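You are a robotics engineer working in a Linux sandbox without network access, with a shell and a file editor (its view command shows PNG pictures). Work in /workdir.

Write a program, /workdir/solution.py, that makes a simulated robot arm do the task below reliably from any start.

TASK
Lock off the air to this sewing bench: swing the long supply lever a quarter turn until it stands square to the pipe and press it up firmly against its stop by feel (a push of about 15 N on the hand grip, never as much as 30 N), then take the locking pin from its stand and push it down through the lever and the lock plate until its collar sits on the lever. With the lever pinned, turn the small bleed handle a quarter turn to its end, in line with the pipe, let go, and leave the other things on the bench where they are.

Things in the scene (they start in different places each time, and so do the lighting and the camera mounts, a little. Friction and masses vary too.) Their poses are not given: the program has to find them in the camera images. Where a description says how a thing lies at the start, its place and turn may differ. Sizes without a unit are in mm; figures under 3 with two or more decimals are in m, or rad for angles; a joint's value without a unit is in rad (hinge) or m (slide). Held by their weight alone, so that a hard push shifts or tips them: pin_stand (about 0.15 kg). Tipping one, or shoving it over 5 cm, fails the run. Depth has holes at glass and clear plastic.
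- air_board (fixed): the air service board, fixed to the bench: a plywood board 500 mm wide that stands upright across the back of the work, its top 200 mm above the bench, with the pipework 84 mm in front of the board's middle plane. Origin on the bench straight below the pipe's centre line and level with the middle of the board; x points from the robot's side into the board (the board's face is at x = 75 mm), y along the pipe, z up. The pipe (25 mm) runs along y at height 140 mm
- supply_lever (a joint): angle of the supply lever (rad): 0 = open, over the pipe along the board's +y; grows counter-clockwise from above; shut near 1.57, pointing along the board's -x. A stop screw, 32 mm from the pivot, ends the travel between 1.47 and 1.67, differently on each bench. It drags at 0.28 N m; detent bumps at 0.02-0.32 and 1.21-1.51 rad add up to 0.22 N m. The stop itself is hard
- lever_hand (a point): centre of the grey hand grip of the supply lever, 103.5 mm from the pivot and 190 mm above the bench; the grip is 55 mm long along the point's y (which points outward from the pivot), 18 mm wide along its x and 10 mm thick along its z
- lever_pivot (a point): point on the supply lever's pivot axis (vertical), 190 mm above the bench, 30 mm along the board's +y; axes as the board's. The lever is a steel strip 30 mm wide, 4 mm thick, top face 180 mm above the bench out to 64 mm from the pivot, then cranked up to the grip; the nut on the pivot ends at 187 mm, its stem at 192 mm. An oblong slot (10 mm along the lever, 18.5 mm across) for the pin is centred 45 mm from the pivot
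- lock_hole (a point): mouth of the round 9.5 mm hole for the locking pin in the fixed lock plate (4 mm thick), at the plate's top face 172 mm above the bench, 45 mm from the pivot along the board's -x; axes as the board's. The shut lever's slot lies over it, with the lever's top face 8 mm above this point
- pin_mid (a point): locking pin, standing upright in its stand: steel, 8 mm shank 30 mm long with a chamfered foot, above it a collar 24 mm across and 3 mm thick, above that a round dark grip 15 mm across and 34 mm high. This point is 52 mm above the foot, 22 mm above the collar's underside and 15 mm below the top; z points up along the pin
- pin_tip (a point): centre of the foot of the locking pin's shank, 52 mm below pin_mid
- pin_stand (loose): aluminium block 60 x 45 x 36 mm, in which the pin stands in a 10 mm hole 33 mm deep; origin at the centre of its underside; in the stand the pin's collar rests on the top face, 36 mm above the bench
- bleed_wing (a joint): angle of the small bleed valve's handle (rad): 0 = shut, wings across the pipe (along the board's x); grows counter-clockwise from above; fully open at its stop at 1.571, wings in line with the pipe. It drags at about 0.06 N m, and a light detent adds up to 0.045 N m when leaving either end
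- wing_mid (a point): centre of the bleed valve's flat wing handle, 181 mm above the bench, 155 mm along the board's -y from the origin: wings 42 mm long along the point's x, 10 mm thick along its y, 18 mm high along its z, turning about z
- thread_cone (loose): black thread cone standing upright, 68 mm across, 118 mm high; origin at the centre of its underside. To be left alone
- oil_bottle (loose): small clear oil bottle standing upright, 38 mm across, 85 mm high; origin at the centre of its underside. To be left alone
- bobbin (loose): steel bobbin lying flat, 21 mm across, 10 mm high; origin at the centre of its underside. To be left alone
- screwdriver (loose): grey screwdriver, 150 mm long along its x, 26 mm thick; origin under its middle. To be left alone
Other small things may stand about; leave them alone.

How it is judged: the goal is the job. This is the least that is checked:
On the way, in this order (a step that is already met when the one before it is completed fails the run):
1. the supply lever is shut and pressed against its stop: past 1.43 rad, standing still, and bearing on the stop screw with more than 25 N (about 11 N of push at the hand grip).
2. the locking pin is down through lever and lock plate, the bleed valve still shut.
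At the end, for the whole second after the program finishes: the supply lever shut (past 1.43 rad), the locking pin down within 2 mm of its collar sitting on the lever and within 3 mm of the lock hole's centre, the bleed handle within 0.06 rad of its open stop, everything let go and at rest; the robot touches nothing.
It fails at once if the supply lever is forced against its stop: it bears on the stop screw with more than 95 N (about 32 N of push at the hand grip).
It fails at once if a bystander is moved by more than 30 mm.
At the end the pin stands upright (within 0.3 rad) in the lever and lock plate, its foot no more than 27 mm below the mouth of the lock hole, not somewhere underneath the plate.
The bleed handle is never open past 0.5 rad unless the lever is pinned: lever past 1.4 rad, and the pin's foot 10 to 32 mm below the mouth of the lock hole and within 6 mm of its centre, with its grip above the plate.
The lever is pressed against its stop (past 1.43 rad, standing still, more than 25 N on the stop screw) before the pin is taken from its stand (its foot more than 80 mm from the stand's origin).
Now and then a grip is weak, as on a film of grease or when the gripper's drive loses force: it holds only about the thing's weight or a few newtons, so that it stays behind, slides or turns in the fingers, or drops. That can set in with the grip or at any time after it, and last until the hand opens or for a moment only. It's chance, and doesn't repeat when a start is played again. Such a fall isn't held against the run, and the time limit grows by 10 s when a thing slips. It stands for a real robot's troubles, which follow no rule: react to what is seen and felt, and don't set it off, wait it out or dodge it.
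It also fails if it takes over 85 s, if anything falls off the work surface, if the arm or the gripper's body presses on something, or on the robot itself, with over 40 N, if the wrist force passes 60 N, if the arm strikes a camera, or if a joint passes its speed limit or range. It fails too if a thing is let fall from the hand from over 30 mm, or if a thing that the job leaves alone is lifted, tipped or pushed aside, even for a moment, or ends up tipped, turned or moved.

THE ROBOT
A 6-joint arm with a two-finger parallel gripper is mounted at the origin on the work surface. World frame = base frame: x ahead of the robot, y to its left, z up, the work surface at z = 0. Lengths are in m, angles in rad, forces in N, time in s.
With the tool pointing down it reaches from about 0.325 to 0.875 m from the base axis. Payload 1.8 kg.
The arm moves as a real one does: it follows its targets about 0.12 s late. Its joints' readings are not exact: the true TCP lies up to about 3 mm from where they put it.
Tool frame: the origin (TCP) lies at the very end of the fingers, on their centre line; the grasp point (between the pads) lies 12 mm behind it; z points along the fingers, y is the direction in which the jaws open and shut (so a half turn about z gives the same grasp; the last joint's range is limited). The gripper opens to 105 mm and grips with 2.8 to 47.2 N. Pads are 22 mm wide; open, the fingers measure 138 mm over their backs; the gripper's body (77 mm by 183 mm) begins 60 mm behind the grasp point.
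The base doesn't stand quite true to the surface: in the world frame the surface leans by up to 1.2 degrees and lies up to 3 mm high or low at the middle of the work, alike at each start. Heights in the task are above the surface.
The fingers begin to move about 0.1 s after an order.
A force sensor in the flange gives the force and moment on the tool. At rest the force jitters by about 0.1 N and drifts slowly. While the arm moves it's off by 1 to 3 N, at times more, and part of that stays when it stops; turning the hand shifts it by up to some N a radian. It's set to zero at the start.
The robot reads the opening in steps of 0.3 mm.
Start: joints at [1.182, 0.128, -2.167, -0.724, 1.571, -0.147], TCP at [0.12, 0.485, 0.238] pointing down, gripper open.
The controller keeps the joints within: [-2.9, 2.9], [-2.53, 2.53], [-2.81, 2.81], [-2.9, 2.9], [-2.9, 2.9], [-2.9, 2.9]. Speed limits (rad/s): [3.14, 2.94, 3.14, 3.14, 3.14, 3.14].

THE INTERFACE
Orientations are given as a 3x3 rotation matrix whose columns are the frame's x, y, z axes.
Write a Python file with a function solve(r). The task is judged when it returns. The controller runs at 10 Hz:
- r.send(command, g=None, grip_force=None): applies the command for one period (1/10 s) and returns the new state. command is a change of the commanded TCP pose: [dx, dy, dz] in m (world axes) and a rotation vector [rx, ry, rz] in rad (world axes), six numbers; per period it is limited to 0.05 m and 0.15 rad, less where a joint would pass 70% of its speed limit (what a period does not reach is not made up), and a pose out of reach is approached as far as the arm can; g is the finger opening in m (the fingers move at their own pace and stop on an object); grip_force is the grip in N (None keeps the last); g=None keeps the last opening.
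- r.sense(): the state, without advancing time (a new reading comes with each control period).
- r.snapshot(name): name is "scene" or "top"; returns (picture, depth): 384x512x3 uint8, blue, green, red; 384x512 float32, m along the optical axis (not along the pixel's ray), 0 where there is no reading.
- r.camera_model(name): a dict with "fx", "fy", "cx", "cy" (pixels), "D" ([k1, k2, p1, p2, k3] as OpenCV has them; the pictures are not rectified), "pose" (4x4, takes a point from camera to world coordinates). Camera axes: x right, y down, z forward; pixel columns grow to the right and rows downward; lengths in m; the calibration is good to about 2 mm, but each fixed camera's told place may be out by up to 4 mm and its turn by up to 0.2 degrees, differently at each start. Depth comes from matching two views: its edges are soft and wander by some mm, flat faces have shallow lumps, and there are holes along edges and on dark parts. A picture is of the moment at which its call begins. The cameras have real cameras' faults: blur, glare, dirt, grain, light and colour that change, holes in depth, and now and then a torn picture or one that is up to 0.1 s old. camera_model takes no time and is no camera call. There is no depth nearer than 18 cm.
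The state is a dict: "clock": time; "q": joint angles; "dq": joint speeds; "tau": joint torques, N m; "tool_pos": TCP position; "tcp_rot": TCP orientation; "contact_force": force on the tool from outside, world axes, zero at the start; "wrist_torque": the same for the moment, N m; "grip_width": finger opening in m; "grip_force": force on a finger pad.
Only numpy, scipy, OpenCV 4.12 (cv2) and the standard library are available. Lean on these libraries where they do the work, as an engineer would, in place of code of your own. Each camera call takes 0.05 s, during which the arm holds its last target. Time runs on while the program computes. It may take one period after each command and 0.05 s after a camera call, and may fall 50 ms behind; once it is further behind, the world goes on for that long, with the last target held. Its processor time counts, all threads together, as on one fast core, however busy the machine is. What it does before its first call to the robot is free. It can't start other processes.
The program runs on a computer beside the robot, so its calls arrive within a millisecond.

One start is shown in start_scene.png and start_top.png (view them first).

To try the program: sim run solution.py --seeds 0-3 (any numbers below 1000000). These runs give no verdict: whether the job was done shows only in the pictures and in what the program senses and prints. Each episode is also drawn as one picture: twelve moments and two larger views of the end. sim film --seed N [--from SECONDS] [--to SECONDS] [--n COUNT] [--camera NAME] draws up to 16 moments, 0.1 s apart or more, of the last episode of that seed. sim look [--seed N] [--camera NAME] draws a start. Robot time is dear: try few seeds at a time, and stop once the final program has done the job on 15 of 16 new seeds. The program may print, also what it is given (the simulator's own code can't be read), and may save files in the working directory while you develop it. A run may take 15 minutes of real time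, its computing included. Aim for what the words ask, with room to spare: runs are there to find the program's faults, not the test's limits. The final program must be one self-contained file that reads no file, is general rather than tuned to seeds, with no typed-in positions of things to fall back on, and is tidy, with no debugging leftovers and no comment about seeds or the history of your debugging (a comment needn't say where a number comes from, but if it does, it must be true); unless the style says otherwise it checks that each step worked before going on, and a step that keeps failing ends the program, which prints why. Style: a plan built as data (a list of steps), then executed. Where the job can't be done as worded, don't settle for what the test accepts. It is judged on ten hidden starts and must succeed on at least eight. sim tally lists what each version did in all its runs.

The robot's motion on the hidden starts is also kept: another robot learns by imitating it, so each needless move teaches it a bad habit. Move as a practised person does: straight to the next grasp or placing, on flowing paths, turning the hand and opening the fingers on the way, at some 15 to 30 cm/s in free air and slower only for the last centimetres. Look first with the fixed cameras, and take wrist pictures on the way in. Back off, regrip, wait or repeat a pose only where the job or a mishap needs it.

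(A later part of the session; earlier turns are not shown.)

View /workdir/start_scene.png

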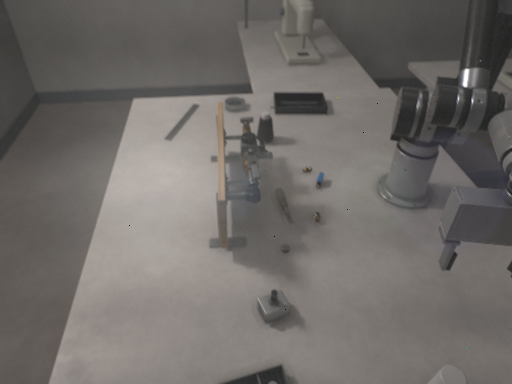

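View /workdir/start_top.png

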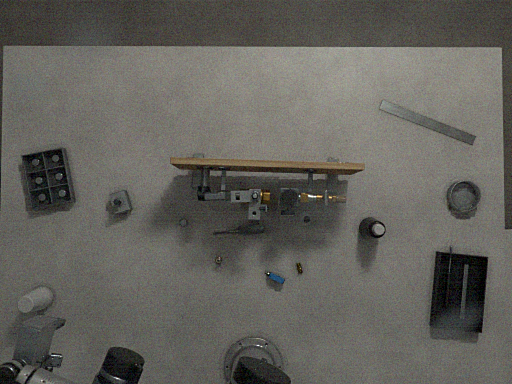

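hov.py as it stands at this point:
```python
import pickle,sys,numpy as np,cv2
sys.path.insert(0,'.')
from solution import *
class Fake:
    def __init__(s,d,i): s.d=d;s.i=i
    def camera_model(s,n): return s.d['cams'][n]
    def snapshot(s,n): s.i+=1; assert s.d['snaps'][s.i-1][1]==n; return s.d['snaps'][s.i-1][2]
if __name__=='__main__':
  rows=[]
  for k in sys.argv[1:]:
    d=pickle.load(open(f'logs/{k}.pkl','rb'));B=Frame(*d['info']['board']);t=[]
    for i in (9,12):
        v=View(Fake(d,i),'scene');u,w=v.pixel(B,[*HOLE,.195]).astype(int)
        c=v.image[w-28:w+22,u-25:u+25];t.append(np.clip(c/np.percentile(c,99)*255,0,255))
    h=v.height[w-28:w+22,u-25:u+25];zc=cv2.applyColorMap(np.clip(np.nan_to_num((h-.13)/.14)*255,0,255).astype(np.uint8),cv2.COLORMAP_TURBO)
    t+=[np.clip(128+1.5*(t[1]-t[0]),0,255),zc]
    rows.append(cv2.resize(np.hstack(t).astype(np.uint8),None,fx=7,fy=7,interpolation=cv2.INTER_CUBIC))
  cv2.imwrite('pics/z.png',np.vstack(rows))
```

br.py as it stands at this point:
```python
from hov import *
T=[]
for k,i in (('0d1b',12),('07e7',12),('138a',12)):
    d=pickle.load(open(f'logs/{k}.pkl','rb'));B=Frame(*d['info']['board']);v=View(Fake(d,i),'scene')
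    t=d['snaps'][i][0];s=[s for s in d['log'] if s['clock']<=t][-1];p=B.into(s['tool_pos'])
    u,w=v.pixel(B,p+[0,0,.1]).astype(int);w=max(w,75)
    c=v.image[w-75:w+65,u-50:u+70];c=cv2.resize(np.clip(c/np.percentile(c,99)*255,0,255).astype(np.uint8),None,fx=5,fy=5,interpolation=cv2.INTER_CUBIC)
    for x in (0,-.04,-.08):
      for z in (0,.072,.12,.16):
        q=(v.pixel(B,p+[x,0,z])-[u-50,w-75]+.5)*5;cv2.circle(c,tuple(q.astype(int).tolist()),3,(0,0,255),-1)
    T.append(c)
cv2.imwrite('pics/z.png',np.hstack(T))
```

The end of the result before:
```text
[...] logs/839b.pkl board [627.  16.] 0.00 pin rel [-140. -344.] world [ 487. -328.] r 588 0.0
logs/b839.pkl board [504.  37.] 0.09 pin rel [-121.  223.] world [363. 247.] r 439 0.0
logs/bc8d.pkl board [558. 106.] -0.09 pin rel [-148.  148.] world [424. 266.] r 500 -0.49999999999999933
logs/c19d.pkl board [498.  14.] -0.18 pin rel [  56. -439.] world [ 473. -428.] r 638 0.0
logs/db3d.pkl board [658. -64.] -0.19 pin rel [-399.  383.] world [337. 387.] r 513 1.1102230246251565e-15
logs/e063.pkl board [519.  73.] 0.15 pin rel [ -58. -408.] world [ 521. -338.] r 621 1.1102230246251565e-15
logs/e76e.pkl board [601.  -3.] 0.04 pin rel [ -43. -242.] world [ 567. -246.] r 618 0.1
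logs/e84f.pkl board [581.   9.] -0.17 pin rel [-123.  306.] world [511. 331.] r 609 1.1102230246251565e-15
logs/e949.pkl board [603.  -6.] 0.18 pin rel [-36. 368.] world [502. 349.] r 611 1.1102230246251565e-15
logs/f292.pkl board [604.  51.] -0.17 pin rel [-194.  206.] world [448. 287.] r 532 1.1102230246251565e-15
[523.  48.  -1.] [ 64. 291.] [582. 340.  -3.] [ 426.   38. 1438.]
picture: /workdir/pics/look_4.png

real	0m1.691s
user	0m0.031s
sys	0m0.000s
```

```bash
cd /workdir && mkdir -p looks && for s in $(seq 300 371); do p=$(sim look --seed $s --camera top | awk '/picture/{print $2}'); cp $p looks/$s.png; done; python3 - <<'EOF'
import cv2,numpy as np
im=cv2.imread('looks/300.png');print(im.shape)
H,W=im.shape[:2]
for k in range(2):
    t=[]
    for s in range(300+36*k,336+36*k):
        a=cv2.imread(f'looks/{s}.png')[int(H*.22):int(H*.72),int(W*.14):int(W*.84)]
        a=cv2.resize(a,(330,177),interpolation=cv2.INTER_AREA);a=np.clip(a*(200/np.percentile(a,95)),0,255).astype(np.uint8)
        cv2.putText(a,str(s),(2,12),0,.45,(0,255,255),1);t.append(a)
    cv2.imwrite(f'pics/m{k}.png',np.vstack([np.hstack(t[i:i+6]) for i in range(0,36,6)]))
EOF
```

View /workdir/pics/m0.png

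View /workdir/pics/m1.png

```text
(384, 512, 3)
```

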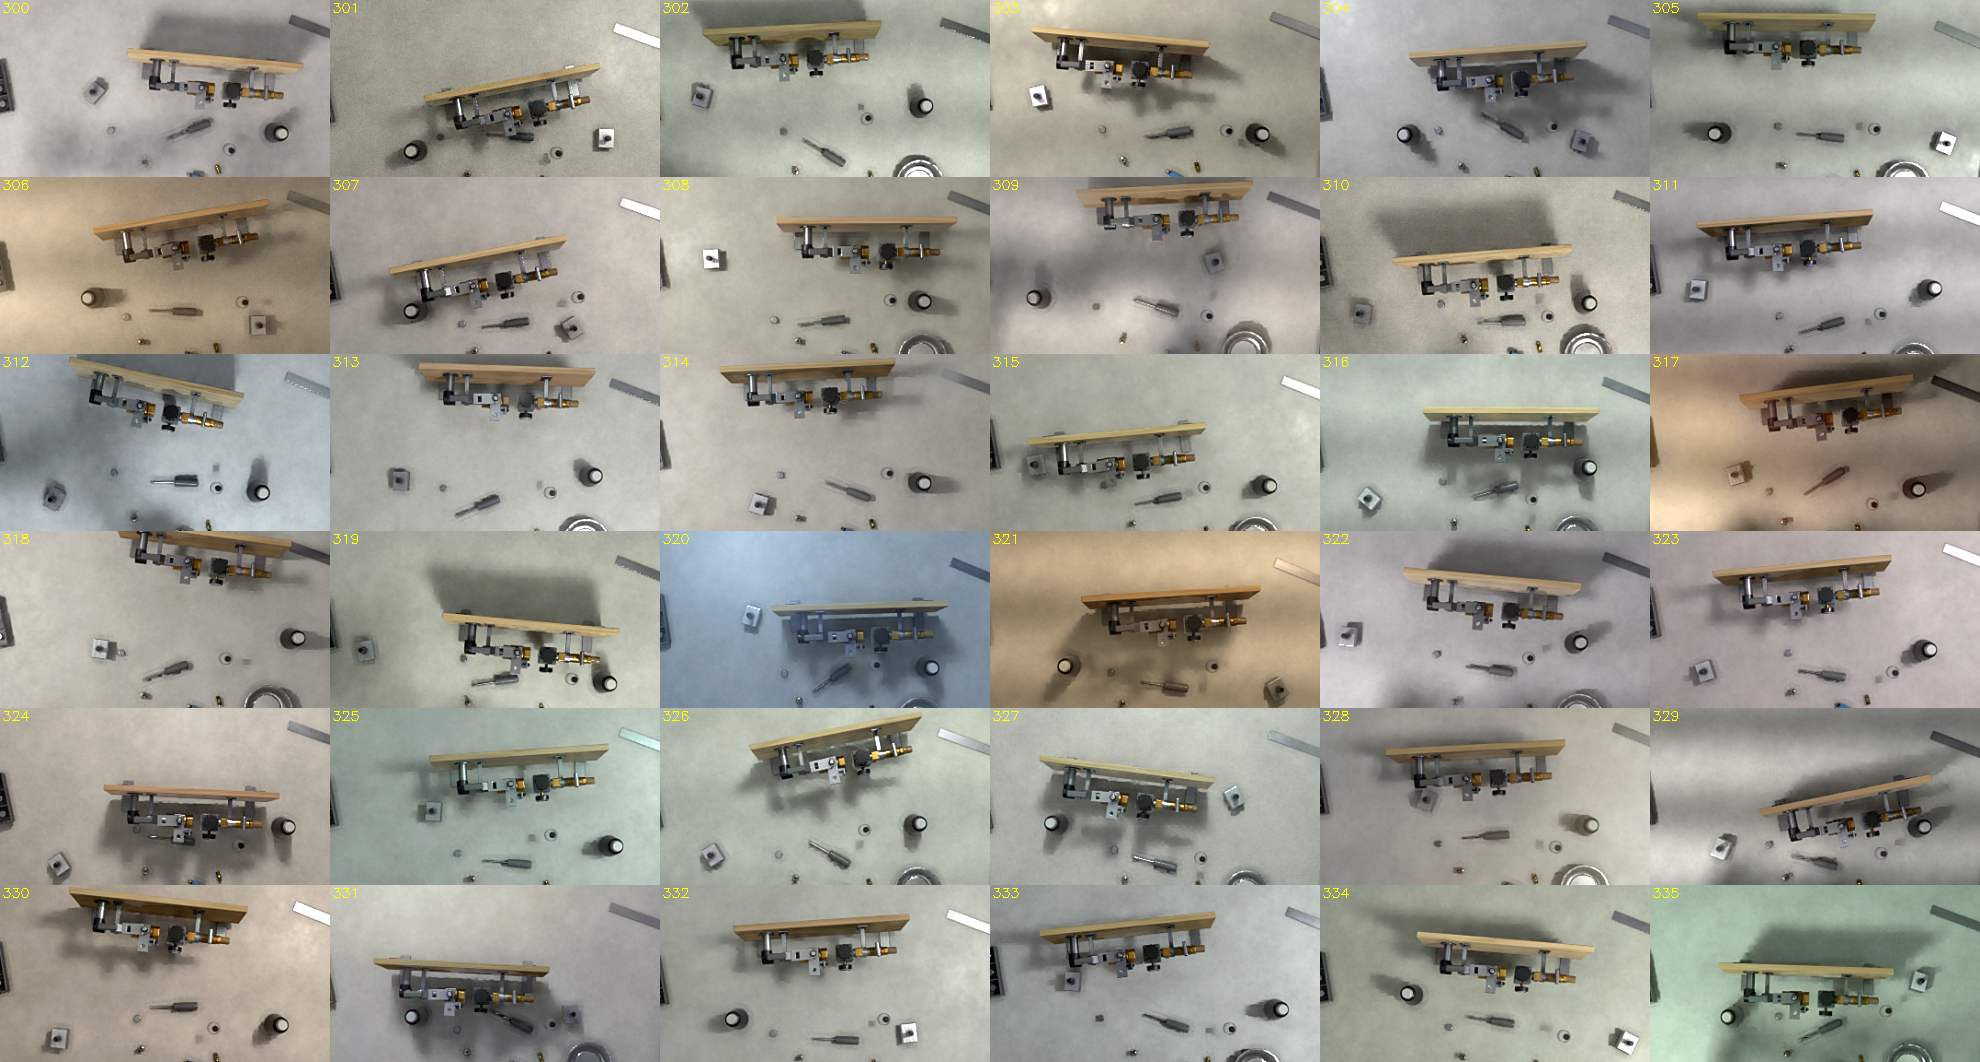

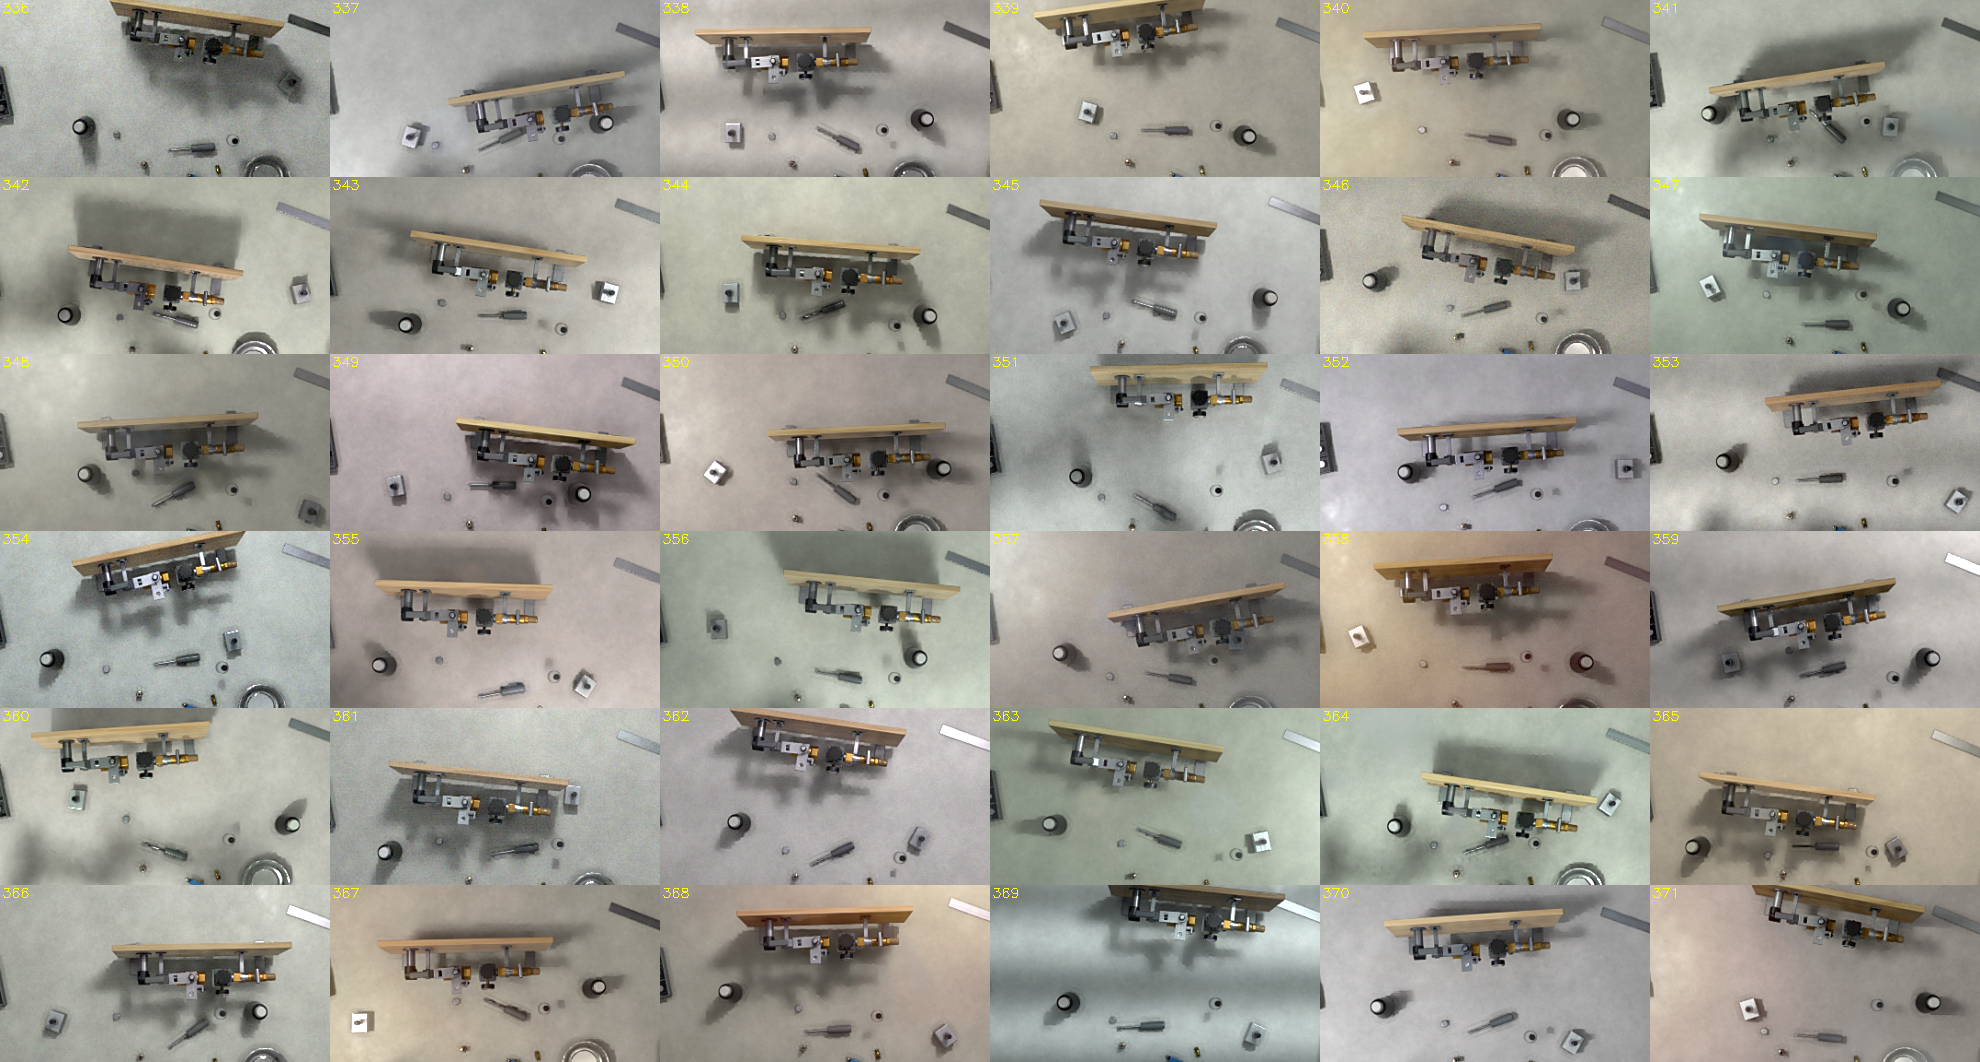

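```bash
cd /workdir && cat > cap.py <<'EOF'
import pickle,hashlib
def solve(r):
    cams={n:r.camera_model(n) for n in('top','scene')};snaps=[(0,n,r.snapshot(n)) for n in ('top','scene') for i in range(3)]
    name=hashlib.md5(cams['top']['pose'].tobytes()).hexdigest()[:4]
    pickle.dump(dict(log=[],snaps=snaps,cams=cams,info={},state=r.sense()),open('logs/%s.pkl'%name,'wb'));print(name)
EOF
sim run cap.py --seeds 315,320,328,333,341,346,357,361,362,364 | grep -v -e peaks -e printed -e drawn; cat kin.py kin2.py | head -80
```

```text
seed 315: ran (1.6 s)
    1d4f
seed 320: ran (1.6 s)
    14e9
seed 328: ran (1.6 s)
    6f73
seed 333: ran (1.6 s)
    5c24
seed 341: ran (1.6 s)
    b19b
seed 346: ran (1.6 s)
    412e
seed 357: ran (1.6 s)
    4e1f
seed 361: ran (1.6 s)
    38ee
seed 362: ran (1.6 s)
    7947
seed 364: ran (1.6 s)
    e015
10 run
import pickle,glob,numpy as np
from scipy.spatial.transform import Rotation as Ro
from scipy import optimize
np.set_printoptions(precision=4,suppress=True,linewidth=200)
L=[pickle.load(open(f,'rb')) for f in sorted(glob.glob('logs/*.pkl'))]
S=[s for d in L for s in d['log']][::3]
Q=np.array([s['q'] for s in S]);P=np.array([s['tool_pos'] for s in S]);R=np.array([s['tcp_rot'] for s in S])
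print(Q.min(0),Q.max(0))
print(np.c_[Q[:,1]+Q[:,2]+Q[:,3],Q[:,1]-Q[:,2]+Q[:,3],Q[:,1]+Q[:,2]-Q[:,3],Q[:,1]-Q[:,2]-Q[:,3]].std(0),(Q[:,1]-Q[:,2]+Q[:,3]).mean())
c,s=np.cos(Q[:,0]),np.sin(Q[:,0]);r=c*P[:,0]+s*P[:,1];t=-s*P[:,0]+c*P[:,1]
zr=c*R[:,0,2]+s*R[:,1,2];zt=-s*R[:,0,2]+c*R[:,1,2];zz=R[:,2,2]
print('t',np.linalg.lstsq(np.c_[np.ones(len(t)),zt],t,rcond=None)[:2])
a=Q[:,1];b=Q[:,1]-Q[:,2];g=b+Q[:,3]
print(np.polyfit(g,zr,1),np.polyfit(Q[:,4],zt,1))
for y in (r,P[:,2]):
    A=np.c_[np.ones(len(t)),np.cos(a),np.sin(a),np.cos(b),np.sin(b),np.cos(g)];x=np.linalg.lstsq(A,y,rcond=None)[0];print(x,(A@x-y).std())
import pickle,glob,numpy as np,sys
from scipy.spatial.transform import Rotation as Ro
from scipy import optimize
np.set_printoptions(precision=2,suppress=True,linewidth=220,floatmode='fixed')
def tz(a):c,s=np.cos(a),np.sin(a);return np.array([[c,-s,0],[s,c,0],[0,0,1.]])
def ty(a):c,s=np.cos(a),np.sin(a);return np.array([[c,0,s],[0,1,0],[-s,0,c]])
par=np.array([.2774,.3935,.3213,.2037,.0731,.2162])
def fk(q,par=par):
    d1,l2,l3,d5,t,d6=par
    R=tz(q[0]);p=np.array([0,0,d1])+R@[0,t,0]
    R=R@ty(q[1]);p=p+R[:,2]*l2;R=R@ty(-q[2]);p=p+R[:,2]*l3;R=R@ty(q[3]);p=p+R[:,2]*d5
    R=R@tz(q[4]-np.pi/2)@ty(np.pi/2);p=p+R[:,2]*d6
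    return p,R@tz(q[5]+.147+K)
K=np.pi-.147
def ik(p,R,q):
    for i in range(3):
        p0,R0=fk(q);e=np.r_[p-p0,Ro.from_matrix(R@R0.T).as_rotvec()]
        q=q+np.linalg.solve(jac(q),e)
    return q
def jac(q):
    p0,R0=fk(q);J=np.zeros((6,6))
    for j in range(6):
        p1,R1=fk(q+np.eye(6)[j]*1e-6);J[:,j]=np.r_[p1-p0,Ro.from_matrix(R1@R0.T).as_rotvec()]/1e-6
    return J
if __name__=='__main__':
    d=pickle.load(open(f'logs/{sys.argv[1]}.pkl','rb'));Rb,o=d['info']['board']
    for s in d['log'][::60]:
        p,R=fk(s['q']);print((p-s['tool_pos'])*1e3,Ro.from_matrix(R.T@s['tcp_rot']).as_rotvec()*1e3)
    prev=None
    for s in d['log']:
        t=s['target'];qc=ik(Rb@t[:3]+o,Rb@tz(t[3])@np.diag([1.,-1,-1]),s['q'])
        if prev is not None and any(k in s['step'] for k in sys.argv[2:]):
            f=lambda a,w=6,p=1:' '.join('%*.*f'%(w,p,x) for x in a)
            print('%5.2f'%s['clock'],'dcmd',f((qc-prev)[:5]*1e3),'| dq',f((s['q']-pq)[:5]*1e3),'| err',f((qc-s['q'])[:5]*1e3),'| tau',f(s['tau'][:4]),'F',f(s['contact_force']@Rb,5))
        prev=qc;pq=s['q']
    print(jac(s['q'])[:3])
```

```bash
cd /workdir && cat > hand.py <<'EOF'
import pickle,glob,numpy as np,cv2,os
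from hov import *
P=[];ims=[]
for f in sorted(glob.glob('logs/*.pkl'),key=os.path.getmtime):
    d=pickle.load(open(f,'rb'))
    if not d['log']: continue
    s=d['log'][-1];T=Frame(s['tcp_rot']@np.diag([1.,-1,-1]),s['tool_pos'])
    v=View(Fake(d,len(d['snaps'])-3),'scene')
    p=T.into(v.points[v.valid]);P.append(p[(abs(p[:,:2])<.15).all(1)&(p[:,2]>0)&(p[:,2]<.32)])
    last=(d,v,T)
    if f[5:9] in('41a1','839b'):
        u,w=v.pixel(T,[0,0,.12]).astype(int);im=cv2.resize(cv2.copyMakeBorder(v.image,80,80,80,80,0)[w:w+160,u:u+160],None,fx=5,fy=5,interpolation=cv2.INTER_CUBIC)
        ims.append(np.clip(im*255/np.percentile(im,99),0,255))
        # start pose
        v=View(Fake(d,3),'scene');ims.append(np.clip(cv2.resize(v.image[130:330,312:512],(800,800),interpolation=cv2.INTER_CUBIC)*1.3,0,255))
cv2.imwrite('pics/z.png',np.vstack([np.hstack(ims[:2]),np.hstack(ims[2:])]).astype(np.uint8))
P=np.vstack(P)*1e3
for z in range(0,300,12):
    q=P[(P[:,2]>z)&(P[:,2]<=z+12)]
    if len(q)>20: print(z,len(q),np.percentile(q[:,0],[2,50,98]).round(),np.percentile(q[:,1],[2,50,98]).round())
EOF
python3 hand.py; sim film --help
```

View /workdir/pics/z.png

```text
0 3360 [-15. 129. 139.] [-138.   24.  146.]
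12 938 [-19.   6. 138.] [-134.   16.   69.]
24 616 [-24.   2.  15.] [-33.  16.  35.]
36 578 [-21.   2.  14.] [-34.  17.  40.]
48 280 [-25.   1.  15.] [-35.  17.  52.]
60 151 [-46.  -3.  20.] [-37.  25.  68.]
72 450 [-52.   3.  20.] [-55.  16.  82.]
84 1666 [-47.  11.  23.] [-80.  14.  92.]
96 3844 [-29.  17.  27.] [-87.   9.  94.]
108 4714 [-17.  18.  27.] [-88.   9.  93.]
120 4920 [-18.  17.  26.] [-87.  12.  94.]
132 5023 [-18.  17.  26.] [-88.  13.  94.]
144 5067 [-18.  18.  26.] [-88.  11.  94.]
156 5658 [-22.  17.  26.] [-87.  14.  94.]
168 8508 [-20.  12.  25.] [-86.  19.  89.]
180 3364 [-83.  11.  49.] [-50.  14. 102.]
192 3884 [-139.   15.  111.] [-18.  26. 145.]
204 6853 [-141.   22.  107.] [-17.  36. 145.]
216 8471 [-140.   21.  102.] [-22.  33. 143.]
228 10253 [-142.   17.  101.] [-31.  30. 144.]
240 7665 [-141.   17.   95.] [-46.  27. 144.]
252 2109 [-24.   8.  25.] [-22.   5.  28.]
264 43 [-4.  7. 19.] [-25. -11.   8.]
usage: sim film [-h] [--seed SEED] [--from START] [--to STOP] [--n N]
                [--camera CAMERA]

options:
  -h, --help       show this help message and exit
  --seed SEED
  --from START
  --to STOP
  --n N
  --camera CAMERA
```

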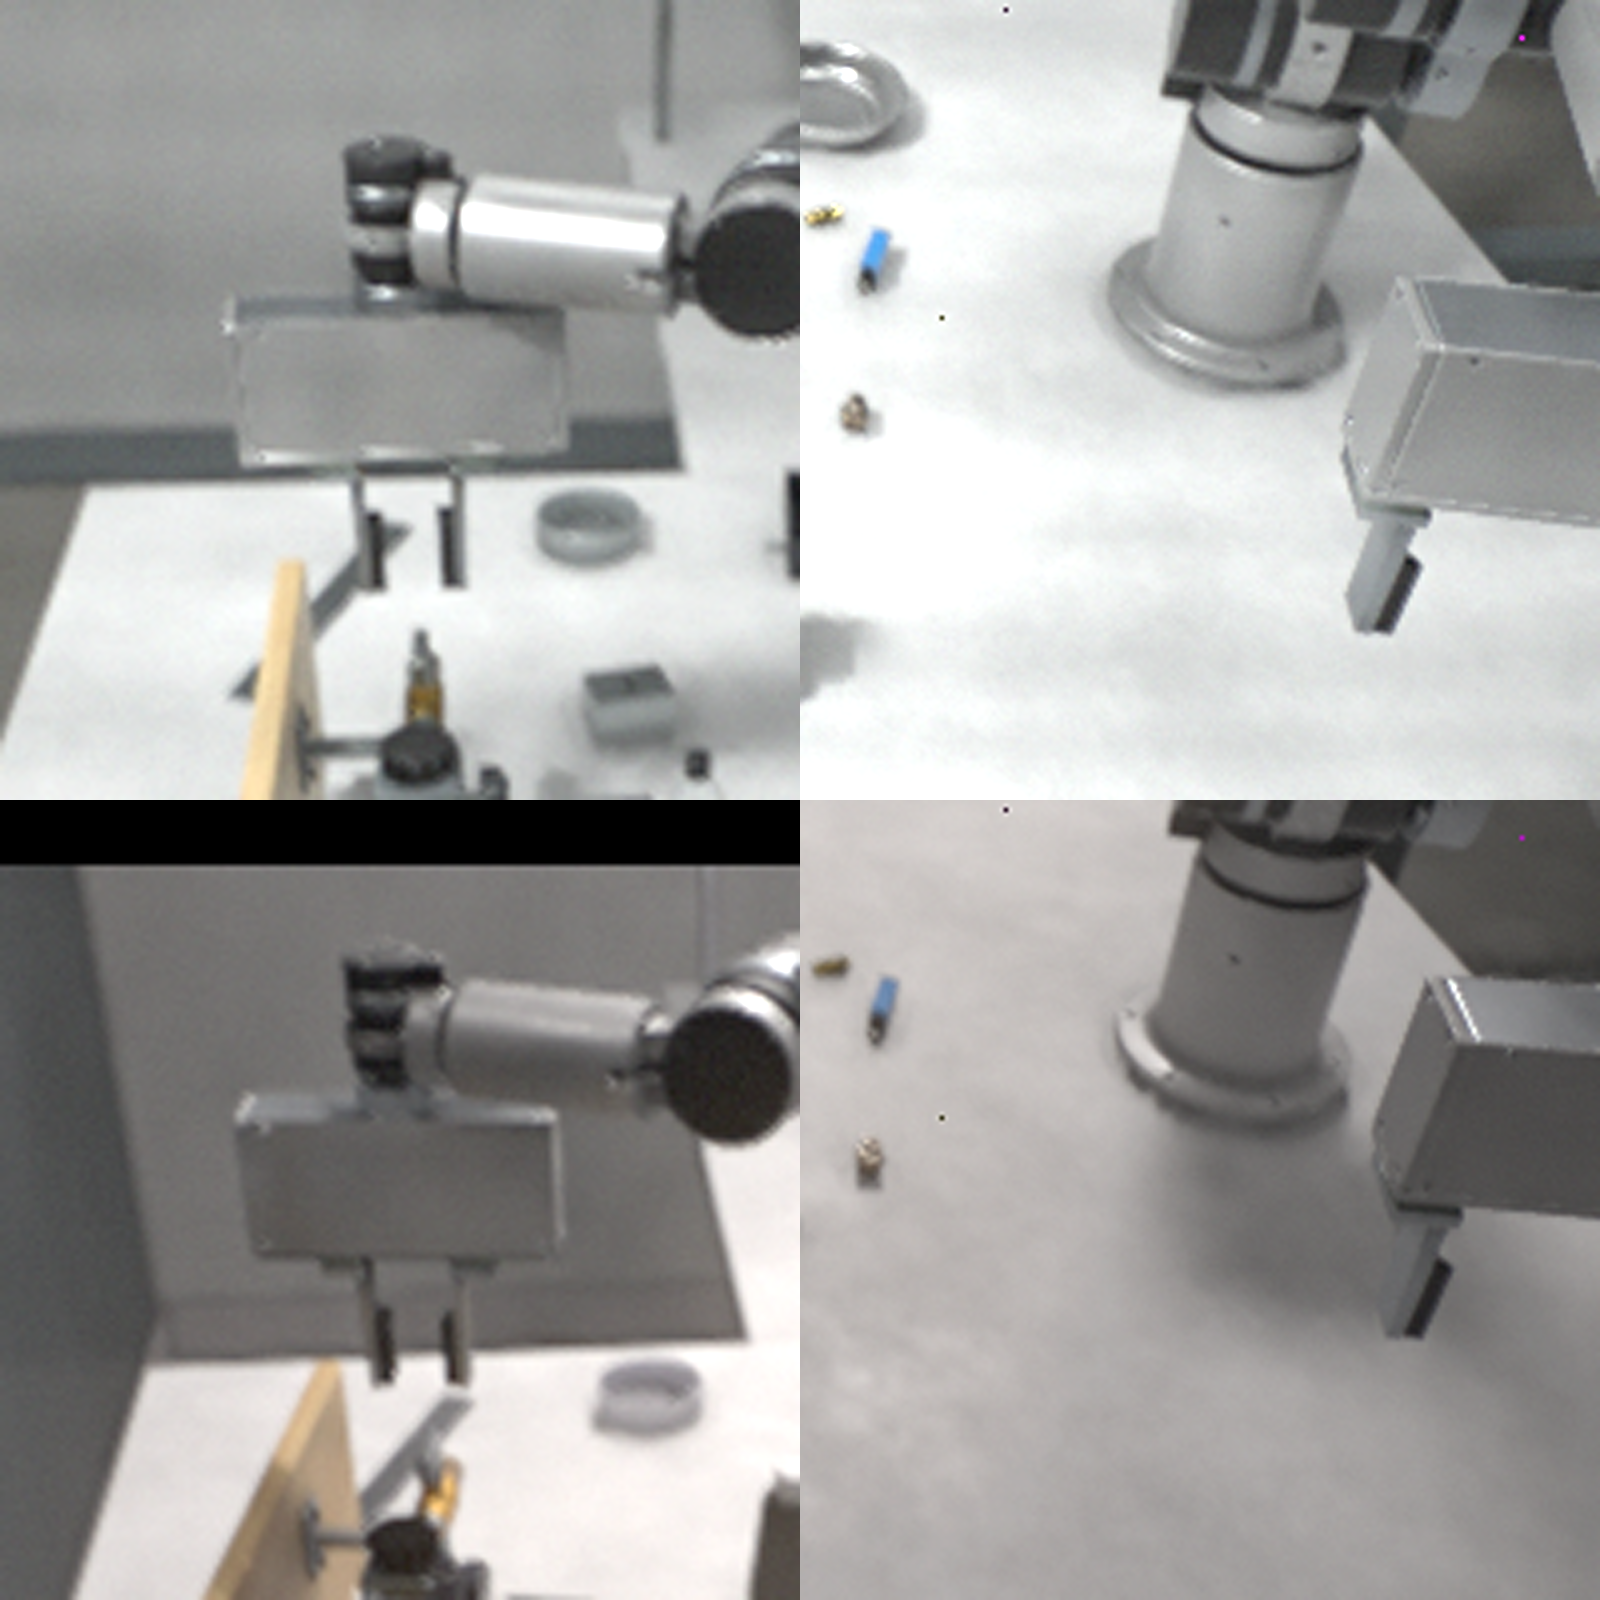

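```bash
cd /workdir && cat > st2.py <<'EOF'
import pickle,sys,numpy as np,cv2,glob,time
from hov import *
np.set_printoptions(precision=2,suppress=True,linewidth=200,floatmode='fixed')
HARD={'f306':208,'1d4f':315,'14e9':320,'6f73':328,'5c24':333,'b19b':341,'412e':346,'4e1f':357,'38ee':361,'7947':362,'e015':364}
if __name__=='__main__':
  rows=[]
  for k,seed in HARD.items():
    d=pickle.load(open(f'logs/{k}.pkl','rb'));v=View(Fake(d,0),'top');bench=find_bench([v]);B=bench.child(*fit_board(v,bench,rough_board(v,bench)))
    try: old=rough_stand(v,B)*1e3
    except Failure as e: old=None
    h=v.height;mid=((h>.026)&(h<.07)).astype('f4');sc=cv2.blur(mid,(13,13));sc[:100]=0
    w,u=np.unravel_index(sc.argmax(),sc.shape);p=v.place(B,np.array(float(u)),np.array(float(w)),.04)
    print(seed,old,p*1e3,sc.max())
    c=v.image[w-35:w+35,u-35:u+35];zc=cv2.applyColorMap(np.clip(np.nan_to_num(h/.2)*255,0,255).astype(np.uint8),cv2.COLORMAP_TURBO);zc[~v.valid]=255
    t=cv2.resize(np.vstack([np.clip(c*230/np.percentile(c,99),0,255).astype(np.uint8),zc[w-35:w+35,u-35:u+35]]),None,fx=4.5,fy=4.5,interpolation=cv2.INTER_NEAREST);cv2.putText(t,str(seed),(2,14),0,.5,(0,255,255));rows.append(t)
  rows.append(0*t)
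  cv2.imwrite('pics/z.png',np.vstack([np.hstack(rows[:6]),np.hstack(rows[6:])]))
EOF
python3 st2.py
```

View /workdir/pics/z.png

```text
208 None [ 67.49 290.63] 0.9704142
315 [ 23.95 278.92] [ 24.72 275.67] 0.9408284
320 [ 75.19 338.71] [ 76.70 342.25] 0.9408284
328 None [-43.60 157.43] 0.852071
333 None [-41.82 204.16] 0.9704142
341 [ -96.13 -258.05] [ -96.07 -257.42] 0.89349115
346 [   4.53 -288.23] [   6.35 -281.90] 1.0
357 None [ -42.93 -116.13] 1.0
361 None [  70.65 -292.89] 0.9585799
362 [-199.00 -353.49] [-203.63 -350.85] 0.9467456
364 None [ 102.27 -330.94] 0.964497
```

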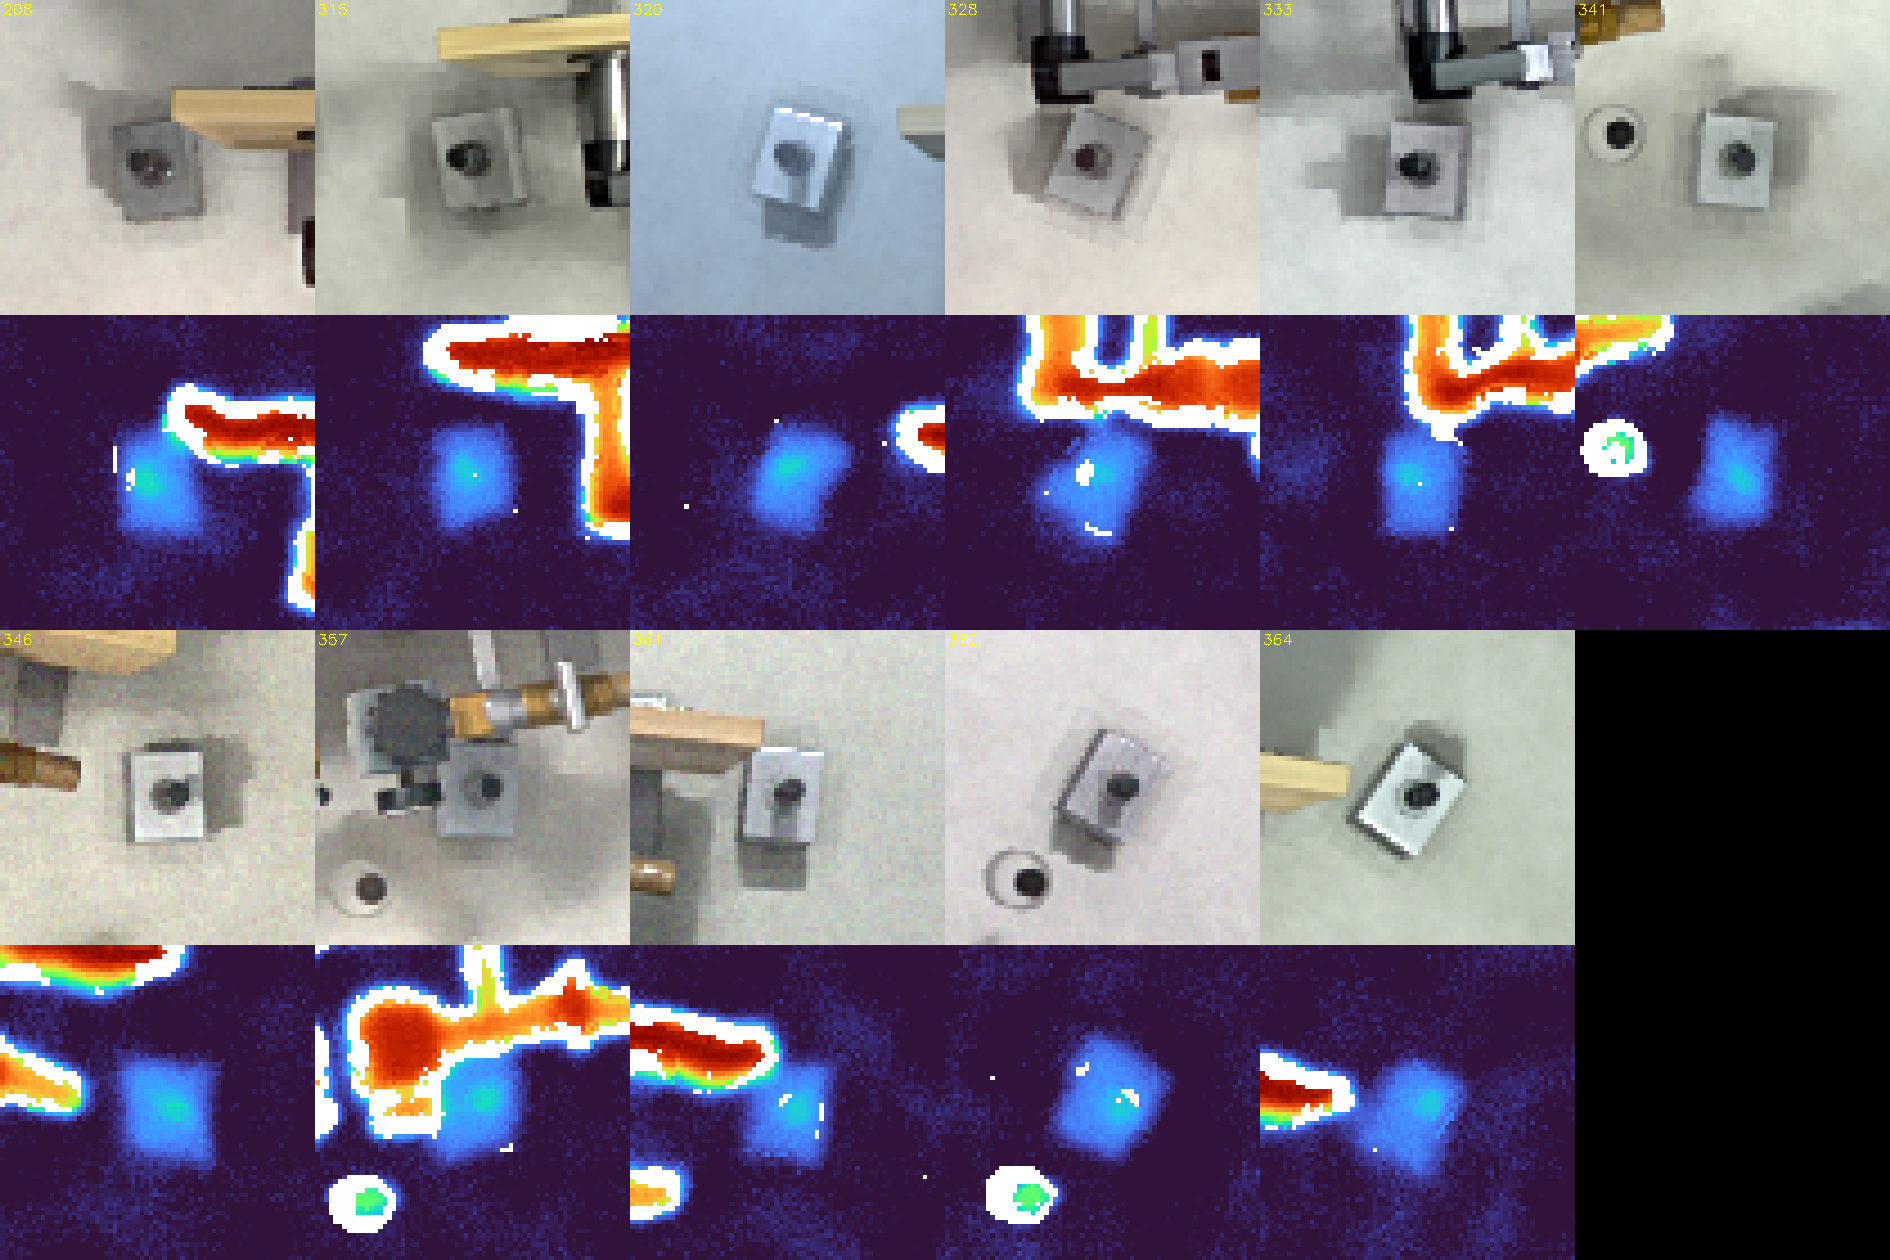

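```bash
cd /workdir && cat > st3.py <<'EOF'
from st2 import *
np.set_printoptions(precision=0)
for dil in (0,1):
  acc=[];res=[]
  for k,seed in HARD.items():
    d=pickle.load(open(f'logs/{k}.pkl','rb'));v=View(Fake(d,0),'top');bench=find_bench([v]);B=bench.child(*fit_board(v,bench,rough_board(v,bench)))
    h=np.nan_to_num(v.height)
    if dil: h=np.where(v.valid,h,cv2.dilate(h,np.ones((3,3))))
    w,u=np.nonzero((h>.1)&(h<.23));z=h[w,u]
    eye, ray = B.into(v.eye.origin), v.rays(u*1.,w*1.) @ v.eye.rot.T @ B.rot
    p=(eye+ray*((z-eye[2])/ray[:,2])[:,None])*1e3
    p=p[(abs(p[:,0])<130)&(abs(p[:,1])<300)];acc.append(p)
    b=p[(p[:,0]>65)&(p[:,2]>150)];pi=p[(abs(p[:,0])<40)&(abs(p[:,1]+125)<8)]
    print(dil,seed,'board y',np.percentile(b[:,1],[0,100]),'x',np.percentile(b[:,0],[1,99]),'pipe x',np.percentile(pi[:,0],[0,100]),'z',np.percentile(pi[:,2],[5,50,100]))
  im=np.zeros((260,600),np.float32)
  for p in acc: np.maximum.at(im,((130-p[:,0]).astype(int),(300-p[:,1]).astype(int)),p[:,2])
  im=cv2.applyColorMap(np.clip((im-80)*2,0,255).astype(np.uint8),cv2.COLORMAP_TURBO);im[30::50]=128;im[:,::50]=128
  cv2.imwrite(f'pics/z{dil}.png',cv2.resize(im,None,fx=2.5,fy=2.5,interpolation=cv2.INTER_NEAREST))
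cv2.imwrite('pics/z.png',np.vstack([cv2.imread(f'pics/z{i}.png') for i in (0,1)]))
EOF
python3 st3.py; python3 - <<'EOF'
import pickle,numpy as np
d=pickle.load(open('/workdir/logs/41a1.pkl','rb'));R,o=d['info']['board']
for s in d['log'][::20]:
    x=s['tcp_rot'][:,0];print(np.round(s['q'],2),'world yaw %.2f'%np.arctan2(x[1],x[0]))
EOF
```

View /workdir/pics/z.png

```text
0 208 board y [-255.  245.] x [69. 93.] pipe x [-6. 39.] z [122. 148. 157.]
0 315 board y [-245.  250.] x [70. 95.] pipe x [-14.  39.] z [109. 140. 153.]
0 320 board y [-249.  239.] x [71. 96.] pipe x [-10.  38.] z [104. 135. 155.]
0 328 board y [-246.  253.] x [67. 97.] pipe x [-12.  39.] z [108. 140. 154.]
0 333 board y [-248.  255.] x [67. 96.] pipe x [-9. 40.] z [114. 145. 154.]
0 341 board y [-249.  248.] x [71. 94.] pipe x [-11.  37.] z [103. 137. 150.]
0 346 board y [-245.  255.] x [71. 95.] pipe x [-10.  30.] z [105. 134. 153.]
0 357 board y [-261.  249.] x [69. 94.] pipe x [-9. 38.] z [112. 128. 153.]
0 361 board y [-253.  245.] x [70. 94.] pipe x [-8. 38.] z [113. 143. 153.]
0 362 board y [-256.  253.] x [68. 99.] pipe x [-7. 38.] z [108. 142. 153.]
0 364 board y [-248.  251.] x [71. 94.] pipe x [-5. 39.] z [110. 145. 157.]
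1 208 board y [-257.  247.] x [68. 96.] pipe x [-12.  39.] z [108. 144. 157.]
1 315 board y [-247.  253.] x [69. 98.] pipe x [-17.  39.] z [104. 133. 153.]
1 320 board y [-252.  242.] x [70. 99.] pipe x [-12.  40.] z [104. 129. 156.]
1 328 board y [-249.  256.] x [ 67. 100.] pipe x [-16.  39.] z [106. 135. 154.]
1 333 board y [-251.  258.] x [67. 99.] pipe x [-12.  40.] z [107. 136. 154.]
1 341 board y [-252.  251.] x [69. 97.] pipe x [-14.  39.] z [102. 133. 150.]
1 346 board y [-249.  258.] x [71. 98.] pipe x [-13.  33.] z [102. 125. 153.]
1 357 board y [-264.  252.] x [68. 97.] pipe x [-12.  38.] z [109. 125. 153.]
1 361 board y [-256.  248.] x [70. 97.] pipe x [-11.  39.] z [102. 141. 153.]
1 362 board y [-259.  257.] x [ 68. 103.] pipe x [-10.  38.] z [110. 133. 153.]
1 364 board y [-251.  254.] x [69. 97.] pipe x [-8. 39.] z [111. 135. 157.]
[ 1.18  0.13 -2.17 -0.72  1.57 -0.15] world yaw 1.33
[ 0.23  0.24 -2.   -0.7   1.55  1.  ] world yaw -0.77
[-0.02  0.56 -1.77 -0.77  1.56  1.17] world yaw -1.19
[-0.15  0.43 -1.99 -0.88  1.56  0.08] world yaw -0.23
[-0.14  0.31 -1.96 -0.73  1.56  0.02] world yaw -0.16
[ 0.46  0.74 -2.08 -1.26  1.55  0.61] world yaw -0.15
[ 0.18  0.34 -1.99 -0.78  1.55  0.33] world yaw -0.14
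[-0.16  0.46 -1.75 -0.67  1.56 -0.01] world yaw -0.15
[-0.16  0.52 -1.79 -0.76  1.56 -0.01] world yaw -0.15
[-0.35  0.49 -1.62 -0.57  1.57 -0.2 ] world yaw -0.15
[-0.43  0.63 -1.61 -0.7   1.57 -0.9 ] world yaw 0.47
```

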